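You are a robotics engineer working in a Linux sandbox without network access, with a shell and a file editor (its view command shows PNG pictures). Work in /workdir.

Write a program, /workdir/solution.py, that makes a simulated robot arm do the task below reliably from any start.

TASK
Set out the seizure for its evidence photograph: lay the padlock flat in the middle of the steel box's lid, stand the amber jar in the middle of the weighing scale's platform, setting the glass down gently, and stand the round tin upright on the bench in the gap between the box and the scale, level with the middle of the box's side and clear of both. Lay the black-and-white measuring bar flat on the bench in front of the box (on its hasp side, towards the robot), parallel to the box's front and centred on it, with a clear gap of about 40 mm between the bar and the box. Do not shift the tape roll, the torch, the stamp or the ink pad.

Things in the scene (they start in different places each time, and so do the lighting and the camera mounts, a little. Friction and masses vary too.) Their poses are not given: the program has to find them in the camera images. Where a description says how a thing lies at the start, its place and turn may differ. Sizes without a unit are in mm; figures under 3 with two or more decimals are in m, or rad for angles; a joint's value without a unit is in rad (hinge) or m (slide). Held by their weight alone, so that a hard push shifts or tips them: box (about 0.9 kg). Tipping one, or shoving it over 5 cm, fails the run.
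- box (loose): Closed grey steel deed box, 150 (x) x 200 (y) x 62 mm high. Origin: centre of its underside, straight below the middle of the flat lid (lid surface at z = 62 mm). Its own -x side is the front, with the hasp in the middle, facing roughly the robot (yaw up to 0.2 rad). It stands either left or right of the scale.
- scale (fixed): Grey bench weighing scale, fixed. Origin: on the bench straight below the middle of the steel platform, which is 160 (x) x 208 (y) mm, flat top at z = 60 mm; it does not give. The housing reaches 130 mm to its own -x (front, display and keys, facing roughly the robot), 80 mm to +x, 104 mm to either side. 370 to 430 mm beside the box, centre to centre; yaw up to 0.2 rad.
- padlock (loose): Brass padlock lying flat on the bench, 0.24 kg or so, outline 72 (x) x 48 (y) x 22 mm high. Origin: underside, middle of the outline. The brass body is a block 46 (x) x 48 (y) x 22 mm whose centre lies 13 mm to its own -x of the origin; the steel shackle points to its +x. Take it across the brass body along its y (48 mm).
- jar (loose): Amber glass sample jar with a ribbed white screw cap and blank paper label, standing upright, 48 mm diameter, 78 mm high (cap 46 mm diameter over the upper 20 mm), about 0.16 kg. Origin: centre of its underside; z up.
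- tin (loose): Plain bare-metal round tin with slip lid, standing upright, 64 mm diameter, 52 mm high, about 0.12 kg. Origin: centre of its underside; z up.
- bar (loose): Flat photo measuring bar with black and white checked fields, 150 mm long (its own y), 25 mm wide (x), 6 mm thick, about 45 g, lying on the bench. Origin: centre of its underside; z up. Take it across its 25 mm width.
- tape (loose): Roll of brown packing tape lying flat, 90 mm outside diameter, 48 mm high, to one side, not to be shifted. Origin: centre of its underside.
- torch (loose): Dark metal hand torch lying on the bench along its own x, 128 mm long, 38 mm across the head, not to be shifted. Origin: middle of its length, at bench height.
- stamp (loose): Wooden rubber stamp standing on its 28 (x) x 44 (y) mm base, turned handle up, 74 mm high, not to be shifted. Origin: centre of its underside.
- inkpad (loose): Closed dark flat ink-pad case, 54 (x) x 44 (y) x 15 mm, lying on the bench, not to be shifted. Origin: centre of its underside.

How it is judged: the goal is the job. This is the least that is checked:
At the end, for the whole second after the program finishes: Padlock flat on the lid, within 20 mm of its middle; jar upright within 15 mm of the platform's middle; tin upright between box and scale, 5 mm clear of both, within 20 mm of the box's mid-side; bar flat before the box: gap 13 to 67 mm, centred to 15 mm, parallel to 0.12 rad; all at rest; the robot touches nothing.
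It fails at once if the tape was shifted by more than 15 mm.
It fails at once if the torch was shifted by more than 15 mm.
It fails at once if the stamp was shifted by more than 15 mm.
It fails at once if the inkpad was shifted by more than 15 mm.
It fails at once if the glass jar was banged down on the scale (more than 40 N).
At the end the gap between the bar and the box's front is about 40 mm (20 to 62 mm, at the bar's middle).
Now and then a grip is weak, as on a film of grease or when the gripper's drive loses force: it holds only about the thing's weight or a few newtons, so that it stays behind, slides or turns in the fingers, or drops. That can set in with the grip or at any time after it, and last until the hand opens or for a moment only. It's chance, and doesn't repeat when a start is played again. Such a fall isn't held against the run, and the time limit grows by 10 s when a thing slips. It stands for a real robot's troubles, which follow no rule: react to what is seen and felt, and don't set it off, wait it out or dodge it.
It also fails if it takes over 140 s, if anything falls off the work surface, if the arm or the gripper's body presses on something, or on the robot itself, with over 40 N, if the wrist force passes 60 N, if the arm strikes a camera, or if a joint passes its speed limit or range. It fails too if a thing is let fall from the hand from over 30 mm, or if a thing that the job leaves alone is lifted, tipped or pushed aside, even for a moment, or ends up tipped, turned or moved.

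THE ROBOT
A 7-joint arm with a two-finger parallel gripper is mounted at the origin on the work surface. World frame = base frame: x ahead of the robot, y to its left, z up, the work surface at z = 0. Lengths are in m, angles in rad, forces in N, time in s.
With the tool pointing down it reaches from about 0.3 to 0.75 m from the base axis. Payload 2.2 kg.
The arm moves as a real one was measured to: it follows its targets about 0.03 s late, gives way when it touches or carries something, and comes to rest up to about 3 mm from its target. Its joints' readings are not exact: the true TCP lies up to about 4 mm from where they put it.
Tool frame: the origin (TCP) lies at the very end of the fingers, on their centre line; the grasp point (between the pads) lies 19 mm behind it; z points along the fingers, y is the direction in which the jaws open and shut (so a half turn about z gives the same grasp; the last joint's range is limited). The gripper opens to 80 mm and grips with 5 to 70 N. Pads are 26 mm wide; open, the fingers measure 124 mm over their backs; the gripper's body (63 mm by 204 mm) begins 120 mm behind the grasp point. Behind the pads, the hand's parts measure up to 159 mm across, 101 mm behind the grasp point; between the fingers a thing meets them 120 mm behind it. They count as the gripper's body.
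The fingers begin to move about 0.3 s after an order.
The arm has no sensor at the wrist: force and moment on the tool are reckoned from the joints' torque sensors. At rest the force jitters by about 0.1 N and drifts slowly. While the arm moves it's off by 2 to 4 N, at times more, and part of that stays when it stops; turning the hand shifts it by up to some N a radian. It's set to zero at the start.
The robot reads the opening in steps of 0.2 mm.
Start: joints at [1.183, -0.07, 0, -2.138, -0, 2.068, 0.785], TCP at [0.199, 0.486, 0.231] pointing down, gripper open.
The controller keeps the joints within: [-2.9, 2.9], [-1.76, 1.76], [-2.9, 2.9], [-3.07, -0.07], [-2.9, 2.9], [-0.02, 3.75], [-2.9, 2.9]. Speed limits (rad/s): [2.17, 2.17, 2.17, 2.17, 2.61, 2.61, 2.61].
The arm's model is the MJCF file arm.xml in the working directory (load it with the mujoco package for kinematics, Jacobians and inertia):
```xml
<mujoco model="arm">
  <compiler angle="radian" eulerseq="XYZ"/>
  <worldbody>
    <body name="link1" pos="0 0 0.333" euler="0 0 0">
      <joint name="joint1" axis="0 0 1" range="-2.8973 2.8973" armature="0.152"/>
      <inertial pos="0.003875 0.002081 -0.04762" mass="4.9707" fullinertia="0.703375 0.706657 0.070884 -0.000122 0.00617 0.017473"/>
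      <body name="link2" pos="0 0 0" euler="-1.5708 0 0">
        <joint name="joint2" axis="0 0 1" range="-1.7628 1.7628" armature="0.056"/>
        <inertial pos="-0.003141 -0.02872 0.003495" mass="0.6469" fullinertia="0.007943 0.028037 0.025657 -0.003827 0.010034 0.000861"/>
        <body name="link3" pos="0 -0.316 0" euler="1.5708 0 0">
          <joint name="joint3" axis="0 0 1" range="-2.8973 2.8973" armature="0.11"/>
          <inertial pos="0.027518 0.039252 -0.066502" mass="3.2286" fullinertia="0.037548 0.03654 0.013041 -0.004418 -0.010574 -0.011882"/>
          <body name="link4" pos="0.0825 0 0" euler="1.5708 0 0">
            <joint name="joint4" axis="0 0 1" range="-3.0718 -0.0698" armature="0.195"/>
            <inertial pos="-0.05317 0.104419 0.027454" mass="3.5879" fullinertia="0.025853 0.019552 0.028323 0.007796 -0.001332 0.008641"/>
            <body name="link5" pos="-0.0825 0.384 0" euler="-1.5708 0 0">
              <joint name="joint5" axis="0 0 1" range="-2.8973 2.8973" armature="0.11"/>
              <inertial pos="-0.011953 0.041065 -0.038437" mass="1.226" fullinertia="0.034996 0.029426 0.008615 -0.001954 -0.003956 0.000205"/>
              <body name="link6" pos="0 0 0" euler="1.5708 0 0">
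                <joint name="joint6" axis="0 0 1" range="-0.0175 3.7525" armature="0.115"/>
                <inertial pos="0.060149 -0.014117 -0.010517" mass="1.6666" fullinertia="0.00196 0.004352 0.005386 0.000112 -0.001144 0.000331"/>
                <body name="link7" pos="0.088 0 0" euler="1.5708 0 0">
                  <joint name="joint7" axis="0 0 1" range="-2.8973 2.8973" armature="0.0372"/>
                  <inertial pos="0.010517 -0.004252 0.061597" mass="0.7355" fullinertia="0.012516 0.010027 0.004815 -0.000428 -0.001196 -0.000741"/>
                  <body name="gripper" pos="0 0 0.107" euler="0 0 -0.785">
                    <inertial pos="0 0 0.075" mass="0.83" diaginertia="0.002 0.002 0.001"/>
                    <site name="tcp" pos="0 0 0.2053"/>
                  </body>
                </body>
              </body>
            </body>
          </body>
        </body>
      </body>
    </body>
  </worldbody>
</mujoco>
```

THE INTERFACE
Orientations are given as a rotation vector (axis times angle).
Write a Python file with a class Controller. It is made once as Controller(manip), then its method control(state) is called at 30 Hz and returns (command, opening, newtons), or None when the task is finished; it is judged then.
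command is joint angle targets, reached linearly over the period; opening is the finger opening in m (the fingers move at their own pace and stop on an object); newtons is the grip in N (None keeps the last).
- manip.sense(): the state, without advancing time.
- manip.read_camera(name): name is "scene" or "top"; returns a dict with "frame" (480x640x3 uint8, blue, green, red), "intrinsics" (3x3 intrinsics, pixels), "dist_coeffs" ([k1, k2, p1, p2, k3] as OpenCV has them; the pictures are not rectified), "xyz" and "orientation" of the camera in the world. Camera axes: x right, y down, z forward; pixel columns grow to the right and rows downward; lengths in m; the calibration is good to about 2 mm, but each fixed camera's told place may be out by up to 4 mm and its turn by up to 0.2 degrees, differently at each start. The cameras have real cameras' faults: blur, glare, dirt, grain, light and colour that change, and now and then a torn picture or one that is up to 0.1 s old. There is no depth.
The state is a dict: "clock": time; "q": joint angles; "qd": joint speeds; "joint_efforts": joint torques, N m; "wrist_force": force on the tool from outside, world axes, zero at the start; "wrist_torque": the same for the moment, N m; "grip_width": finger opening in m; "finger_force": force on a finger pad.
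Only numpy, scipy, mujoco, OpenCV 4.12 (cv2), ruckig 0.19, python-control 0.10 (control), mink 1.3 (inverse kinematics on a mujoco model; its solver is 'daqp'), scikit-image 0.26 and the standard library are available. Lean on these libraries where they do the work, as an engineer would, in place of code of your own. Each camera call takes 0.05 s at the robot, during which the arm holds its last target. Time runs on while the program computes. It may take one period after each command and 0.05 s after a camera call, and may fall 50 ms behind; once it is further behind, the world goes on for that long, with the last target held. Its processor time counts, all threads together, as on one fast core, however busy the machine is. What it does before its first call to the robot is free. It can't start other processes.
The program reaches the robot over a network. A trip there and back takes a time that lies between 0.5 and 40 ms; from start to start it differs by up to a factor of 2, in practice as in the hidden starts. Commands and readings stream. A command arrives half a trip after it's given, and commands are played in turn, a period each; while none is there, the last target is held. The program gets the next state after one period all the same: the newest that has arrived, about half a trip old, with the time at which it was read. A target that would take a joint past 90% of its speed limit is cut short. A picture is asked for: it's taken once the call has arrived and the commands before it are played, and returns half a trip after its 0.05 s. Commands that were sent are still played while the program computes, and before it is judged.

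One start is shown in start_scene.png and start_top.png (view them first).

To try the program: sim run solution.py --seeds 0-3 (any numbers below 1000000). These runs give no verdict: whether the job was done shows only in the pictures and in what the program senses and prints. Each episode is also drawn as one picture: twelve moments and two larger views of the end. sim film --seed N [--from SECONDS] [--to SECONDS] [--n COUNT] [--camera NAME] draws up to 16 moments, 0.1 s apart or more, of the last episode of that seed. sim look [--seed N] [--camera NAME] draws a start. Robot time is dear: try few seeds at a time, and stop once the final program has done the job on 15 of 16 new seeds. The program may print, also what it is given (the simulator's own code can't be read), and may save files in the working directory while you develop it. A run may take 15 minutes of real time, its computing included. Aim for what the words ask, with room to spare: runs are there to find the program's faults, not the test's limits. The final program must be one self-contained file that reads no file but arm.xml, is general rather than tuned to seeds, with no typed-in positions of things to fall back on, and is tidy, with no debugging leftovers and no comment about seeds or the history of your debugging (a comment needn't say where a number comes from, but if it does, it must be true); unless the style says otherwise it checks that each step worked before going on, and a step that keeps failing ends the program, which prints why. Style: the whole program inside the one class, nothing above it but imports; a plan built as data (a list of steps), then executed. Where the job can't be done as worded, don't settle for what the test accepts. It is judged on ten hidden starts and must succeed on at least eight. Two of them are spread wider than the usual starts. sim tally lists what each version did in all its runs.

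View /workdir/start_scene.png

View /workdir/start_top.png

```bash
cd /workdir; ls -la; sim --help; nproc; python -V
```

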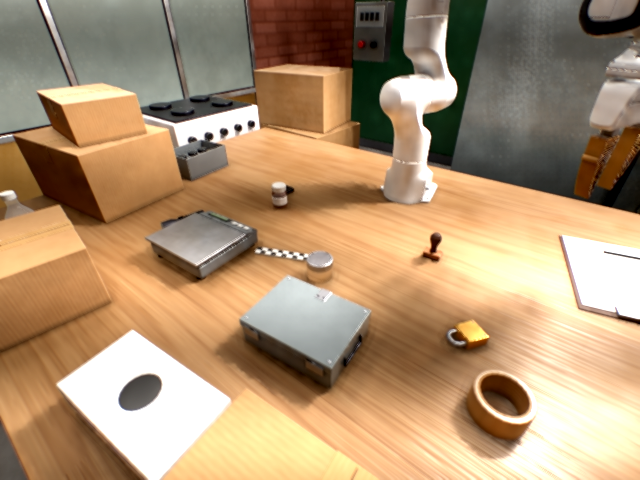

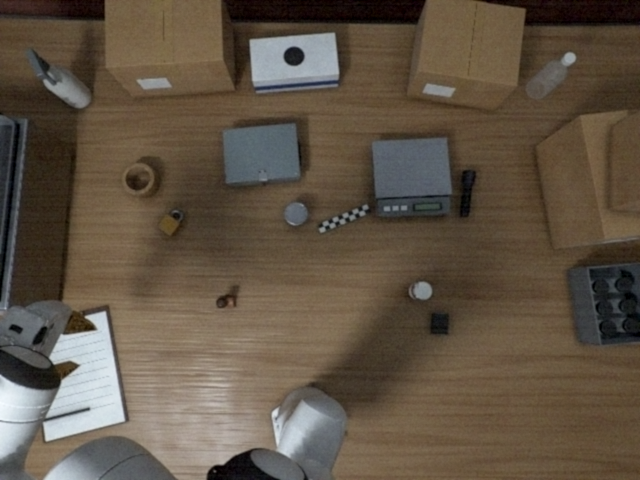

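```text
total 760
drwxr-xr-x  3 agent agent   4096 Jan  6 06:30 .
drwxr-xr-x 23 root  root    4096 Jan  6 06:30 ..
-rw-r--r--  1 agent agent   2534 Jan  1  1970 arm.xml
drwxr-xr-x  2 agent agent   4096 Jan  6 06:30 pics
-rw-r--r--  1 agent agent 371269 Jan  1  1970 start_scene.png
-rw-r--r--  1 agent agent 385661 Jan  1  1970 start_top.png
usage: sim [-h] {run,look,film,tally} ...

positional arguments:
  {run,look,film,tally}

options:
  -h, --help            show this help message and exit
4
Python 3.13.15
```

```bash
cd /workdir; for c in run look film tally; do sim $c --help; done; ls pics; pip list 2>/dev/null
```

```text
usage: sim run [-h] [--seeds SEEDS] [--film] program

positional arguments:
  program

options:
  -h, --help     show this help message and exit
  --seeds SEEDS
  --film
usage: sim look [-h] [--seed SEED] [--camera CAMERA]

options:
  -h, --help       show this help message and exit
  --seed SEED
  --camera CAMERA
usage: sim film [-h] [--seed SEED] [--from START] [--to STOP] [--n N]
                [--camera CAMERA]

options:
  -h, --help       show this help message and exit
  --seed SEED
  --from START
  --to STOP
  --n N
  --camera CAMERA
usage: sim tally [-h] [program]

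positional arguments:
  program

options:
  -h, --help  show this help message and exit
```

```bash
cd /workdir; mkdir -p cap; cat > capture.py <<'E'
import numpy as np, pickle, time, os
class Controller:
    def __init__(s, manip):
        s.m=manip
    def control(s, st):
        d={'state':st,'top':[], 'scene':[]}
        for i in range(6):
            for n in ('top','scene'):
                d[n].append(s.m.read_camera(n))
        k=len(os.listdir('cap'))
        print(k, st, s.m.sense()['clock'])
        for n in ('top','scene'):
            print({a:b for a,b in d[n][0].items() if a!='frame'})
        pickle.dump(d,open('cap/%d.pkl'%time.time_ns(),'wb'))
        return None
E
time sim run capture.py --seeds 0-3; ls cap pics
```

```text
seed 0: ran (1.92 s)
  peaks (forces smoothed over 0.04 s; joint_speed as a share of its limit): {'wrist_N': 0.02, 'joint_speed': 0.0}
  printed:
    1 {'clock': 0.0, 'q': array([ 1.18276688e+00, -7.09763583e-02, -7.15490106e-06, -2.14072341e+00,
            1.66957002e-05,  2.06800199e+00,  7.85003615e-01]), 'qd': array([-0.00117043, -0.00048741, -0.00078733, -0.00024144,  0.00049544,
            0.00196595,  0.00031492]), 'joint_efforts': array([  0.11494149, -28.27115341,   0.04172965,  23.64303484,
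             0.55446978,   2.69406529,   0.08296714]), 'wrist_force': array([0., 0., 0.]), 'wrist_torque': array([-0.0017705 , -0.00114522, -0.00266311]), 'finger_force': 0.0, 'grip_width': 0.08055} 0.6167
    {'intrinsics': array([[425.72,   0.  , 319.5 ],
           [  0.  , 425.72, 239.5 ],
           [  0.  ,   0.  ,   1.  ]]), 'dist_coeffs': array([-0.05,  0.06,  0.  ,  0.  ,  0.  ]), 'xyz': array([ 0.29854463, -0.01884702,  1.18369844]), 'orientation': array([-2.16060698,  2.13389227, -0.15247655])}
    {'intrinsics': array([[332.13333333,   0.        , 319.5       ],
           [  0.        , 332.13333333, 239.5       ],
           [  0.        ,   0.        ,   1.        ]]), 'dist_coeffs': array([0.0016, 0.    , 0.    , 0.    , 0.    ]), 'xyz': array([1.03352513, 0.42343793, 0.52373514]), 'orientation': array([-1.07715299, -2.21369814,  1.16476402])}
seed 1: ran (1.91 s)
  peaks (forces smoothed over 0.04 s; joint_speed as a share of its limit): {'wrist_N': 0.02, 'joint_speed': 0.0}
  printed:
    3 {'clock': 0.0, 'q': array([ 1.18276913e+00, -7.09742906e-02, -1.03014150e-05, -2.14072565e+00,
            1.73330576e-05,  2.06800796e+00,  7.84999155e-01]), 'qd': array([-1.00332895e-03, -6.30343324e-05,  1.39280156e-03,  7.47106017e-04,
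            6.38880643e-04,  1.09857382e-03,  6.42297715e-04]), 'joint_efforts': array([  0.11612027, -28.26238221,   0.04594629,  23.65347597,
             0.56228306,   2.69743405,   0.08282981]), 'wrist_force': array([0., 0., 0.]), 'wrist_torque': array([ 0.00262798, -0.0060127 ,  0.00177892]), 'finger_force': 0.0, 'grip_width': 0.08055} 0.6083
    {'intrinsics': array([[425.72,   0.  , 319.5 ],
           [  0.  , 425.72, 239.5 ],
           [  0.  ,   0.  ,   1.  ]]), 'dist_coeffs': array([-0.05,  0.06,  0.  ,  0.  ,  0.  ]), 'xyz': array([3.00377741e-01, 1.07398172e-03, 1.16717414e+00]), 'orientation': array([-2.17467953,  2.13986207, -0.18682566])}
    {'intrinsics': array([[332.13333333,   0.        , 319.5       ],
           [  0.        , 332.13333333, 239.5       ],
           [  0.        ,   0.        ,   1.        ]]), 'dist_coeffs': array([0.0016, 0.    , 0.    , 0.    , 0.    ]), 'xyz': array([1.01681075, 0.4436018 , 0.52608861]), 'orientation': array([-1.06450813, -2.26707886,  1.18000243])}
seed 2: ran (1.92 s)
  peaks (forces smoothed over 0.04 s; joint_speed as a share of its limit): {'wrist_N': 0.02, 'joint_speed': 0.0}
  printed:
    2 {'clock': 0.0, 'q': array([ 1.18277217e+00, -7.09742134e-02, -8.85029883e-06, -2.14072362e+00,
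            1.48783329e-05,  2.06800977e+00,  7.85000659e-01]), 'qd': array([ 0.0006846 ,  0.00039289,  0.00084383, -0.00107451,  0.00049782,
            0.00051551,  0.00028907]), 'joint_efforts': array([  0.11478326, -28.27043318,   0.03283703,  23.64293917,
             0.55687275,   2.69466058,   0.0734797 ]), 'wrist_force': array([0., 0., 0.]), 'wrist_torque': array([ 0.00066185,  0.00345291, -0.00188058]), 'finger_force': 0.0, 'grip_width': 0.08055} 0.6167
    {'intrinsics': array([[425.72,   0.  , 319.5 ],
           [  0.  , 425.72, 239.5 ],
           [  0.  ,   0.  ,   1.  ]]), 'dist_coeffs': array([-0.05,  0.06,  0.  ,  0.  ,  0.  ]), 'xyz': array([ 0.2964434 , -0.02662823,  1.16618576]), 'orientation': array([-2.13546775,  2.13430931, -0.11707073])}
    {'intrinsics': array([[332.13333333,   0.        , 319.5       ],
           [  0.        , 332.13333333, 239.5       ],
           [  0.        ,   0.        ,   1.        ]]), 'dist_coeffs': array([0.0016, 0.    , 0.    , 0.    , 0.    ]), 'xyz': array([1.00668712, 0.4480645 , 0.52024409]), 'orientation': array([-1.01814824, -2.24323567,  1.18567528])}
seed 3: ran (1.91 s)
  peaks (forces smoothed over 0.04 s; joint_speed as a share of its limit): {'wrist_N': 0.02, 'joint_speed': 0.0}
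  printed:
    0 {'clock': 0.0, 'q': array([ 1.18276998e+00, -7.09746193e-02, -1.11038084e-05, -2.14072388e+00,
            2.03697045e-05,  2.06800677e+00,  7.85001370e-01]), 'qd': array([ 8.81263311e-05,  6.18415312e-04, -6.64702860e-05, -8.08452361e-04,
           -5.57982923e-05, -4.64082125e-04,  1.40053708e-04]), 'joint_efforts': array([  0.12368831, -28.26668757,   0.03741638,  23.63492884,
             0.55664471,   2.6997516 ,   0.08466039]), 'wrist_force': array([0., 0., 0.]), 'wrist_torque': array([-0.00174904, -0.00243148, -0.00371815]), 'finger_force': 0.0, 'grip_width': 0.08055} 0.6083
    {'intrinsics': array([[425.72,   0.  , 319.5 ],
           [  0.  , 425.72, 239.5 ],
           [  0.  ,   0.  ,   1.  ]]), 'dist_coeffs': array([-0.05,  0.06,  0.  ,  0.  ,  0.  ]), 'xyz': array([ 0.32558127, -0.03026791,  1.19951764]), 'orientation': array([-2.18183107,  2.15039834, -0.10313477])}
    {'intrinsics': array([[332.13333333,   0.        , 319.5       ],
           [  0.        , 332.13333333, 239.5       ],
           [  0.        ,   0.        ,   1.        ]]), 'dist_coeffs': array([0.0016, 0.    , 0.    , 0.    , 0.    ]), 'xyz': array([1.02304359, 0.44740272, 0.52078058]), 'orientation': array([-1.02485776, -2.22883092,  1.22295662])}
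4 run
cap:
1799217078158217368.pkl
1799217079041439215.pkl
1799217079216846518.pkl
1799217079280965302.pkl

pics:

real	0m12.538s
user	0m0.021s
sys	0m0.017s
```

```bash
cd /workdir; sim run capture.py --seeds 4-23 >cap.log; sim look --seed 1; ls . pics; cat > view.py <<'E'
import pickle,glob,cv2,numpy as np
fs=sorted(glob.glob('cap/*.pkl'))
D=[pickle.load(open(f,'rb')) for f in fs]
for n in ('top','scene'):
  for g in range(0,len(D),6):
    ims=[np.median([c['frame'] for c in d[n]],0).astype(np.uint8) for d in D[g:g+6]]
    for i,im in enumerate(ims): cv2.putText(im,str(g+i),(5,25),0,1,(0,0,255),2)
    cv2.imwrite(f'pics/{n}{g//6}.png',np.vstack([np.hstack(ims[:3]),np.hstack(ims[3:])]))
E
python view.py
```

```text
picture: /workdir/pics/look_1.png
.:
arm.xml
cap
cap.log
capture.py
pics
start_scene.png
start_top.png

pics:
look_1.png
```

View /workdir/pics/top0.png

View /workdir/pics/scene0.png

View /workdir/pics/top1.png

View /workdir/pics/look_1.png

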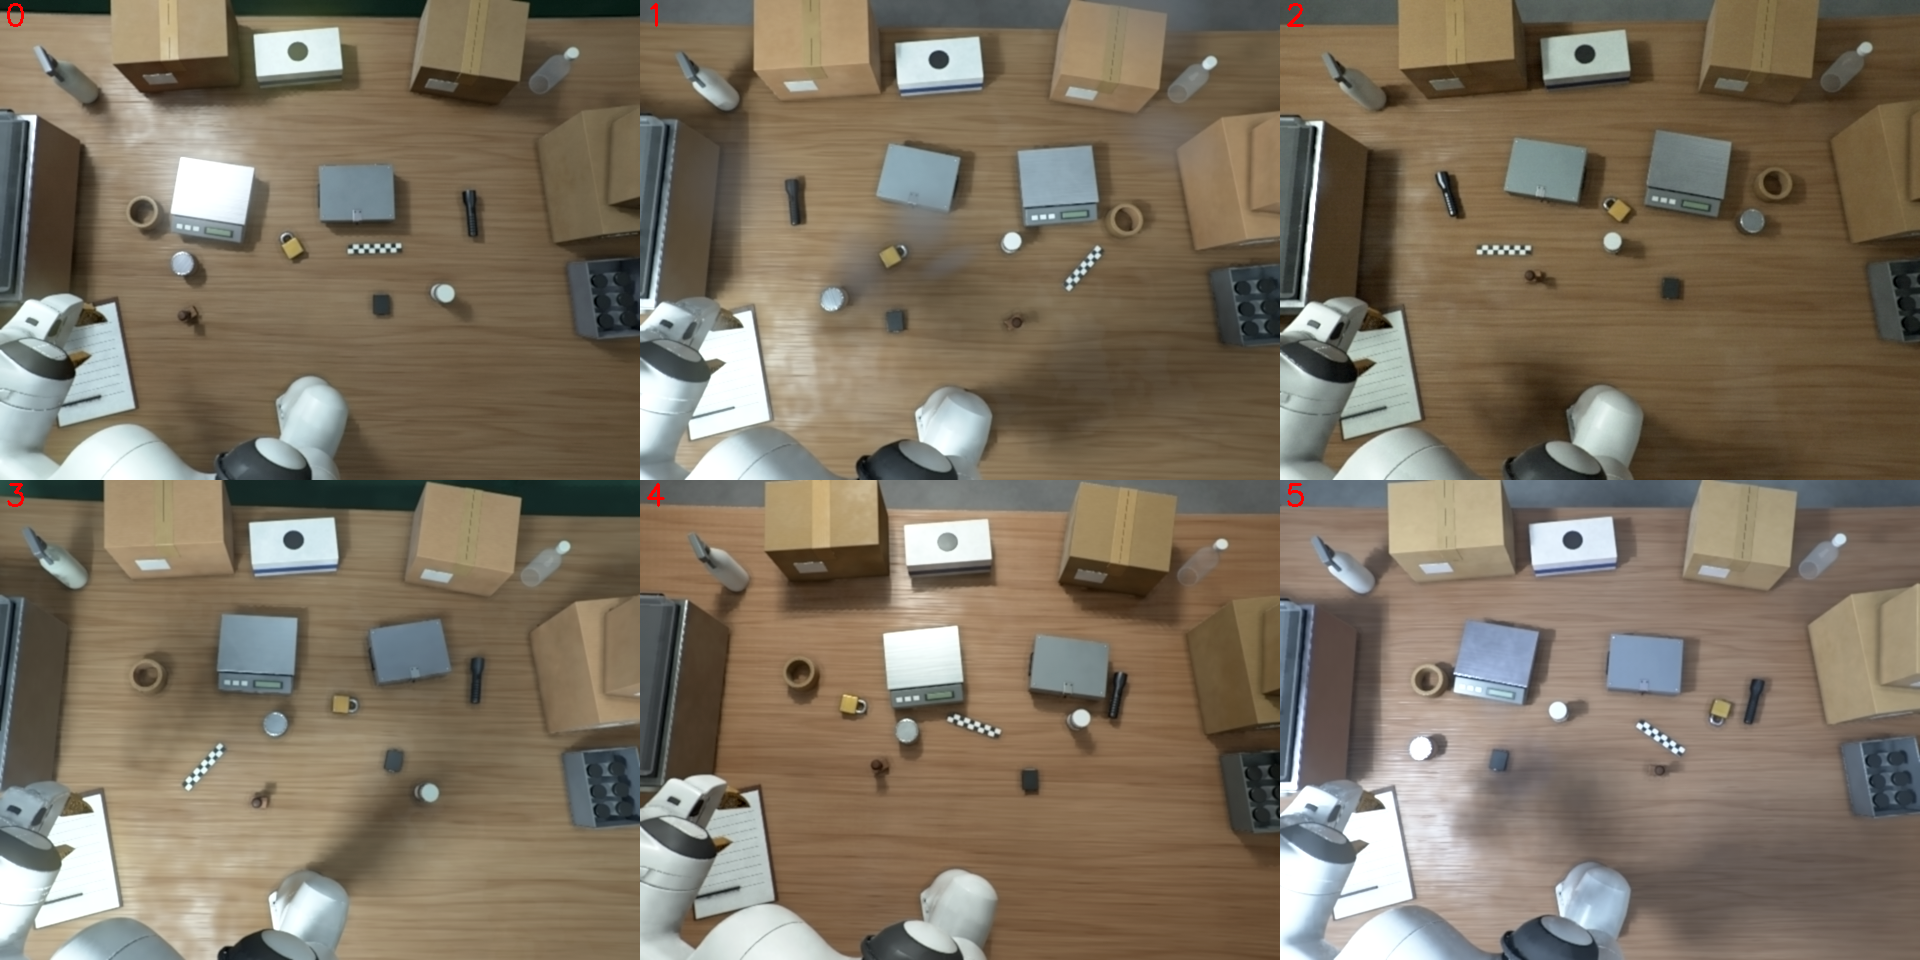

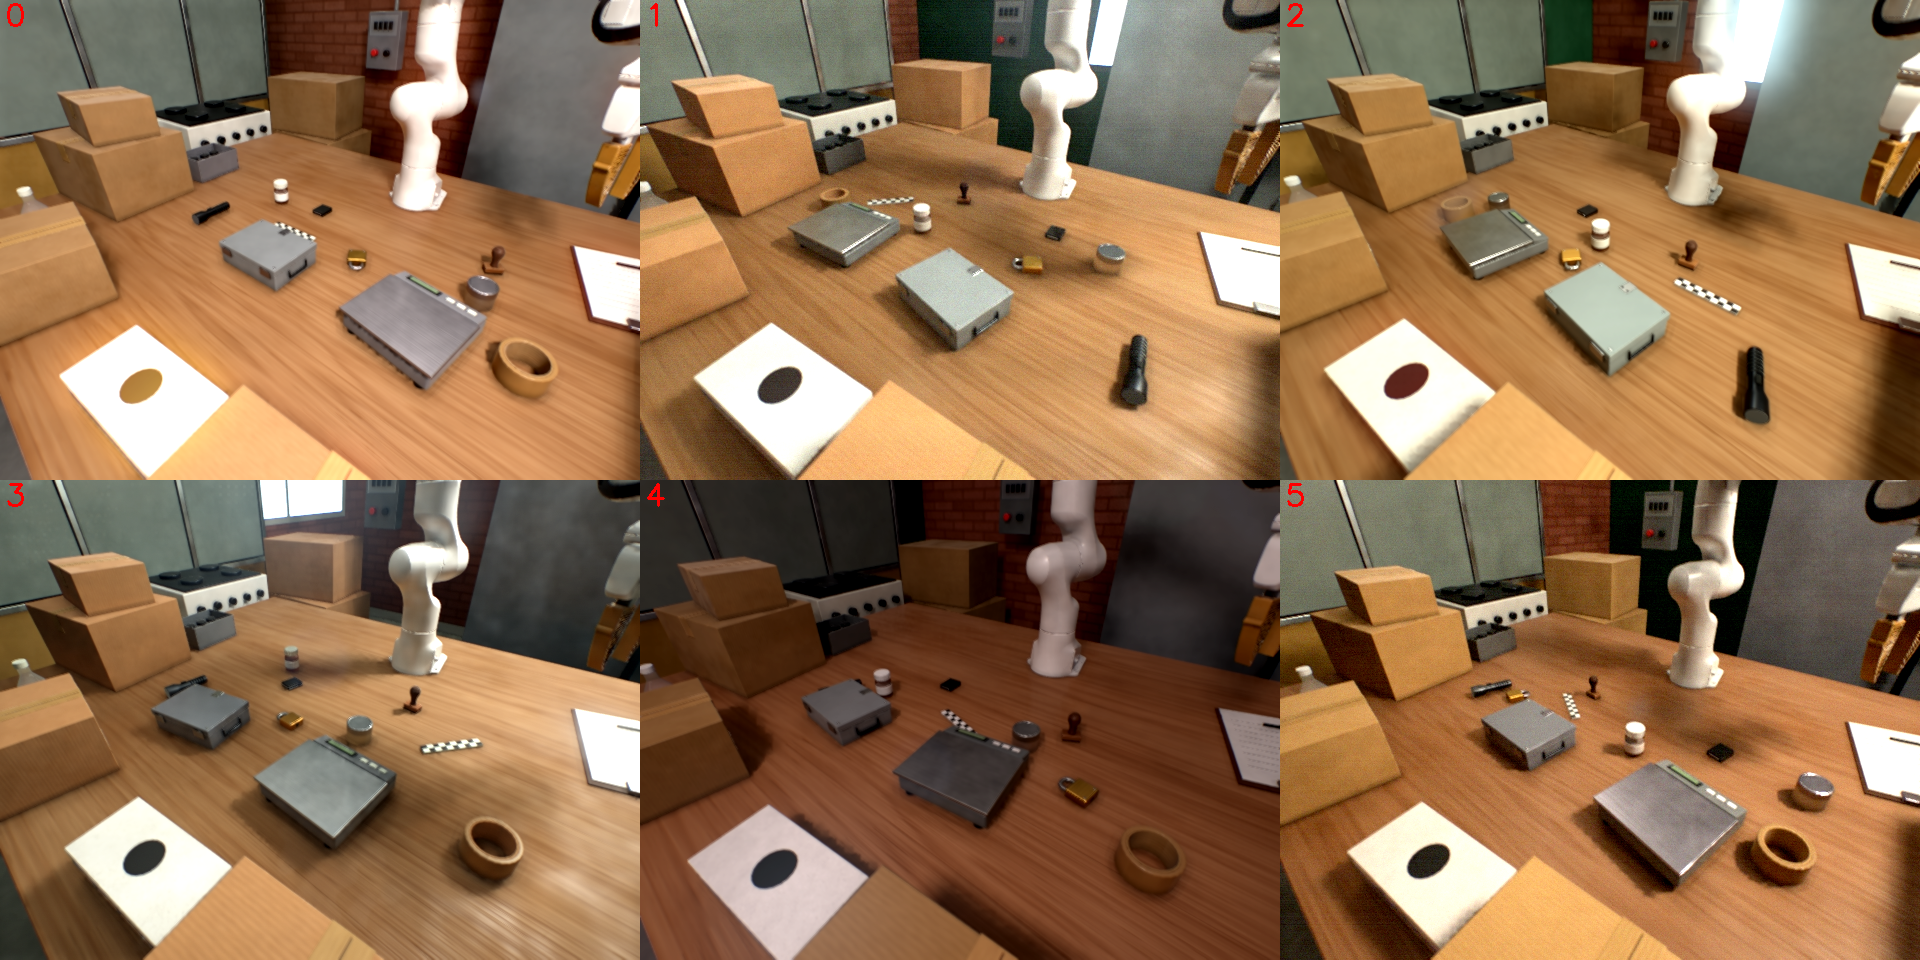

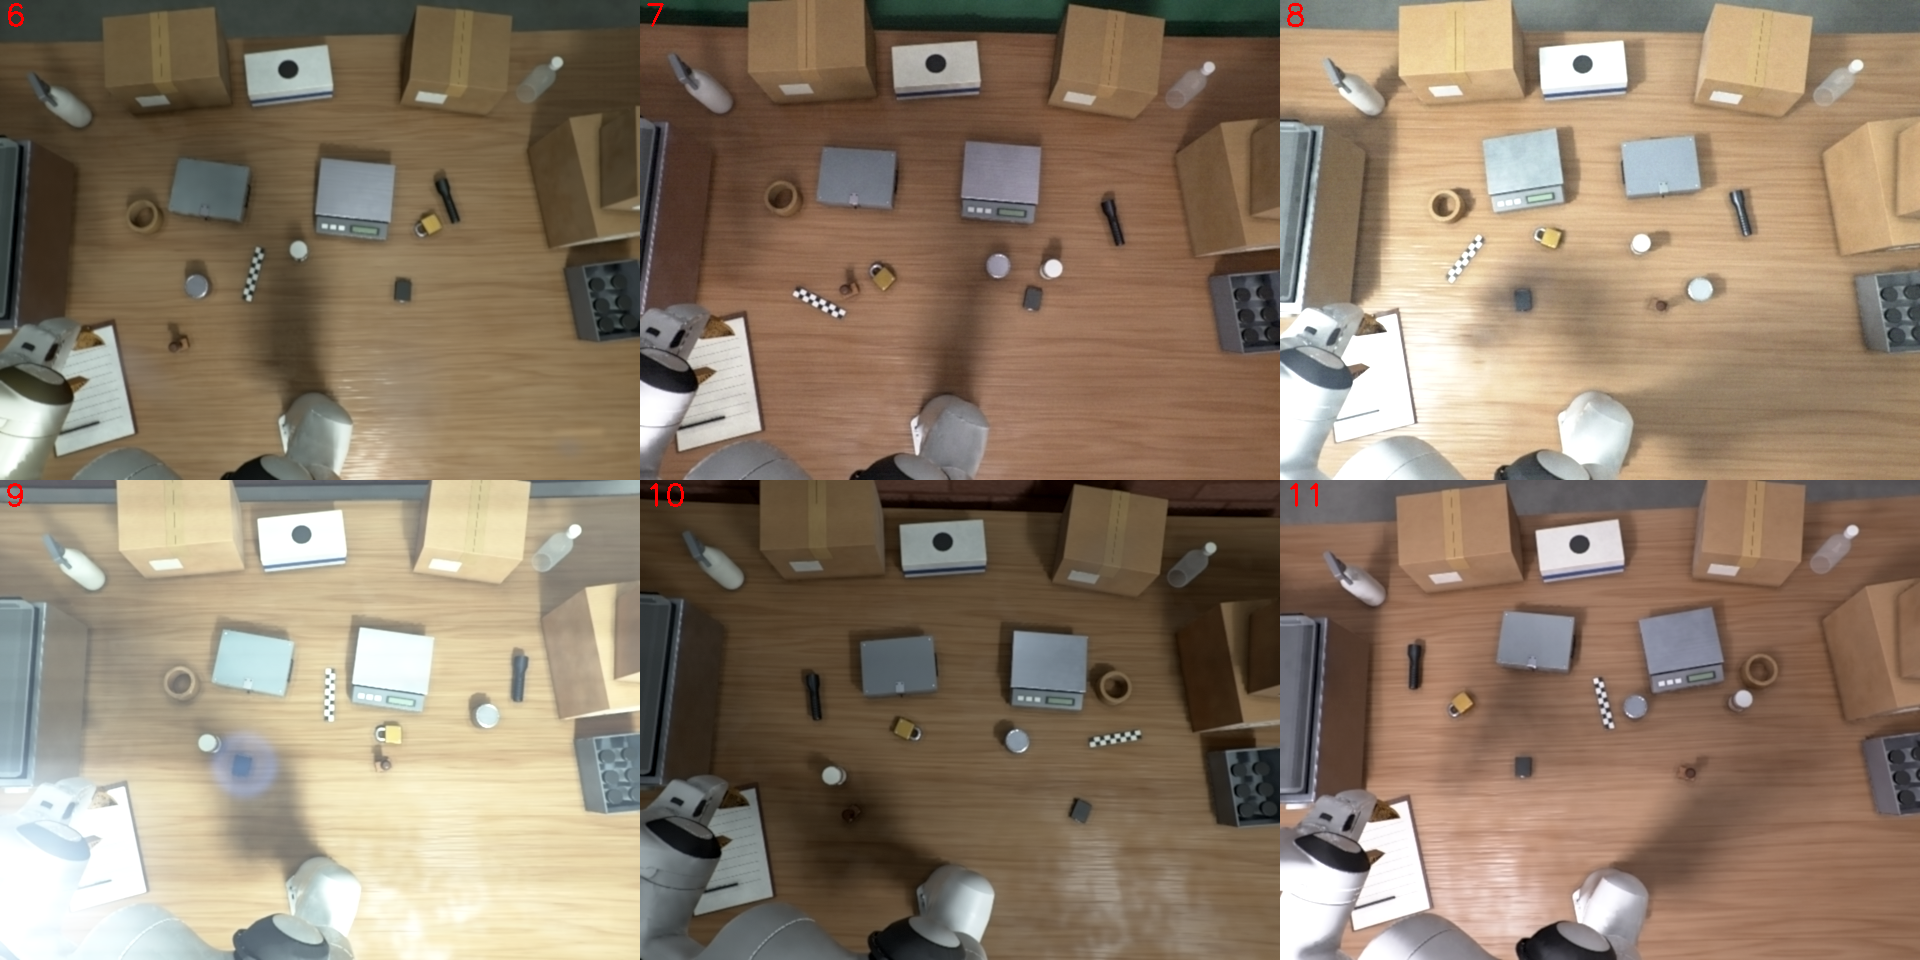

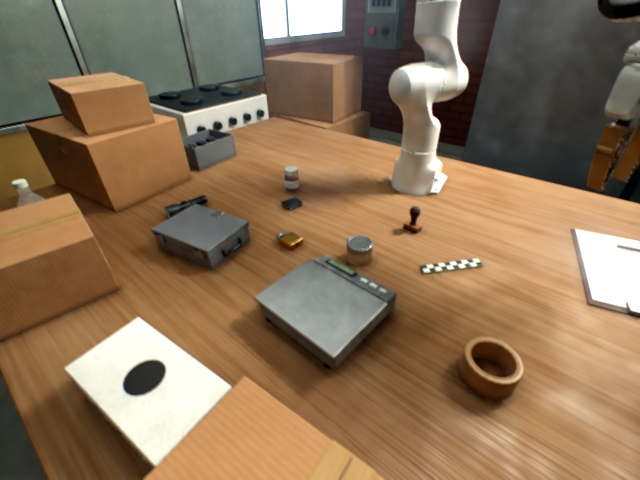

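View /workdir/pics/top2.png

View /workdir/pics/top3.png

```bash
cd /workdir; cat > common.py <<'E'
import pickle,glob,cv2,numpy as np
from scipy.spatial.transform import Rotation as Rot
def load():
    return [pickle.load(open(f,'rb')) for f in sorted(glob.glob('cap/*.pkl'))]
def proj(c,P):
    R=Rot.from_rotvec(c['orientation']).as_matrix()
    p=(P-c['xyz'])@R
    x=p[...,:2]/p[...,2:]; r=(x**2).sum(-1,keepdims=True); k=c['dist_coeffs']
    x=x*(1+k[0]*r+k[1]*r*r+k[4]*r**3); K=c['intrinsics']
    return x*K[0,0]+K[:2,2]
def ortho(c,im,z,x0,x1,y0,y1,res):
    X,Y=np.meshgrid(np.arange(x1,x0,-res),np.arange(y1,y0,-res),indexing='ij')
    uv=proj(c,np.stack([X,Y,X*0+z],-1)).astype(np.float32)
    return cv2.remap(im,uv[...,0],uv[...,1],cv2.INTER_CUBIC)
E
python - <<'E'
from common import *
D=load()
o=[]
for i in (2,7):
  d=D[i]
  im=np.mean([c['frame'] for c in d['top']],0).astype(np.uint8)
  o.append(ortho(d['top'][0],im,0,.15,.8,-.6,.6,.00075))
cv2.imwrite('pics/o.png',np.vstack(o))
d=D[7]
cv2.imwrite('pics/o2.png',np.vstack([np.hstack([c['frame'][100:340,120:500] for c in d['top'][i:i+3]]) for i in (0,3)]+[np.hstack([c['frame'][150:390,120:500] for c in d['scene'][i:i+3]]) for i in (0,3)]))
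E
```

View /workdir/pics/o.png

View /workdir/pics/o2.png

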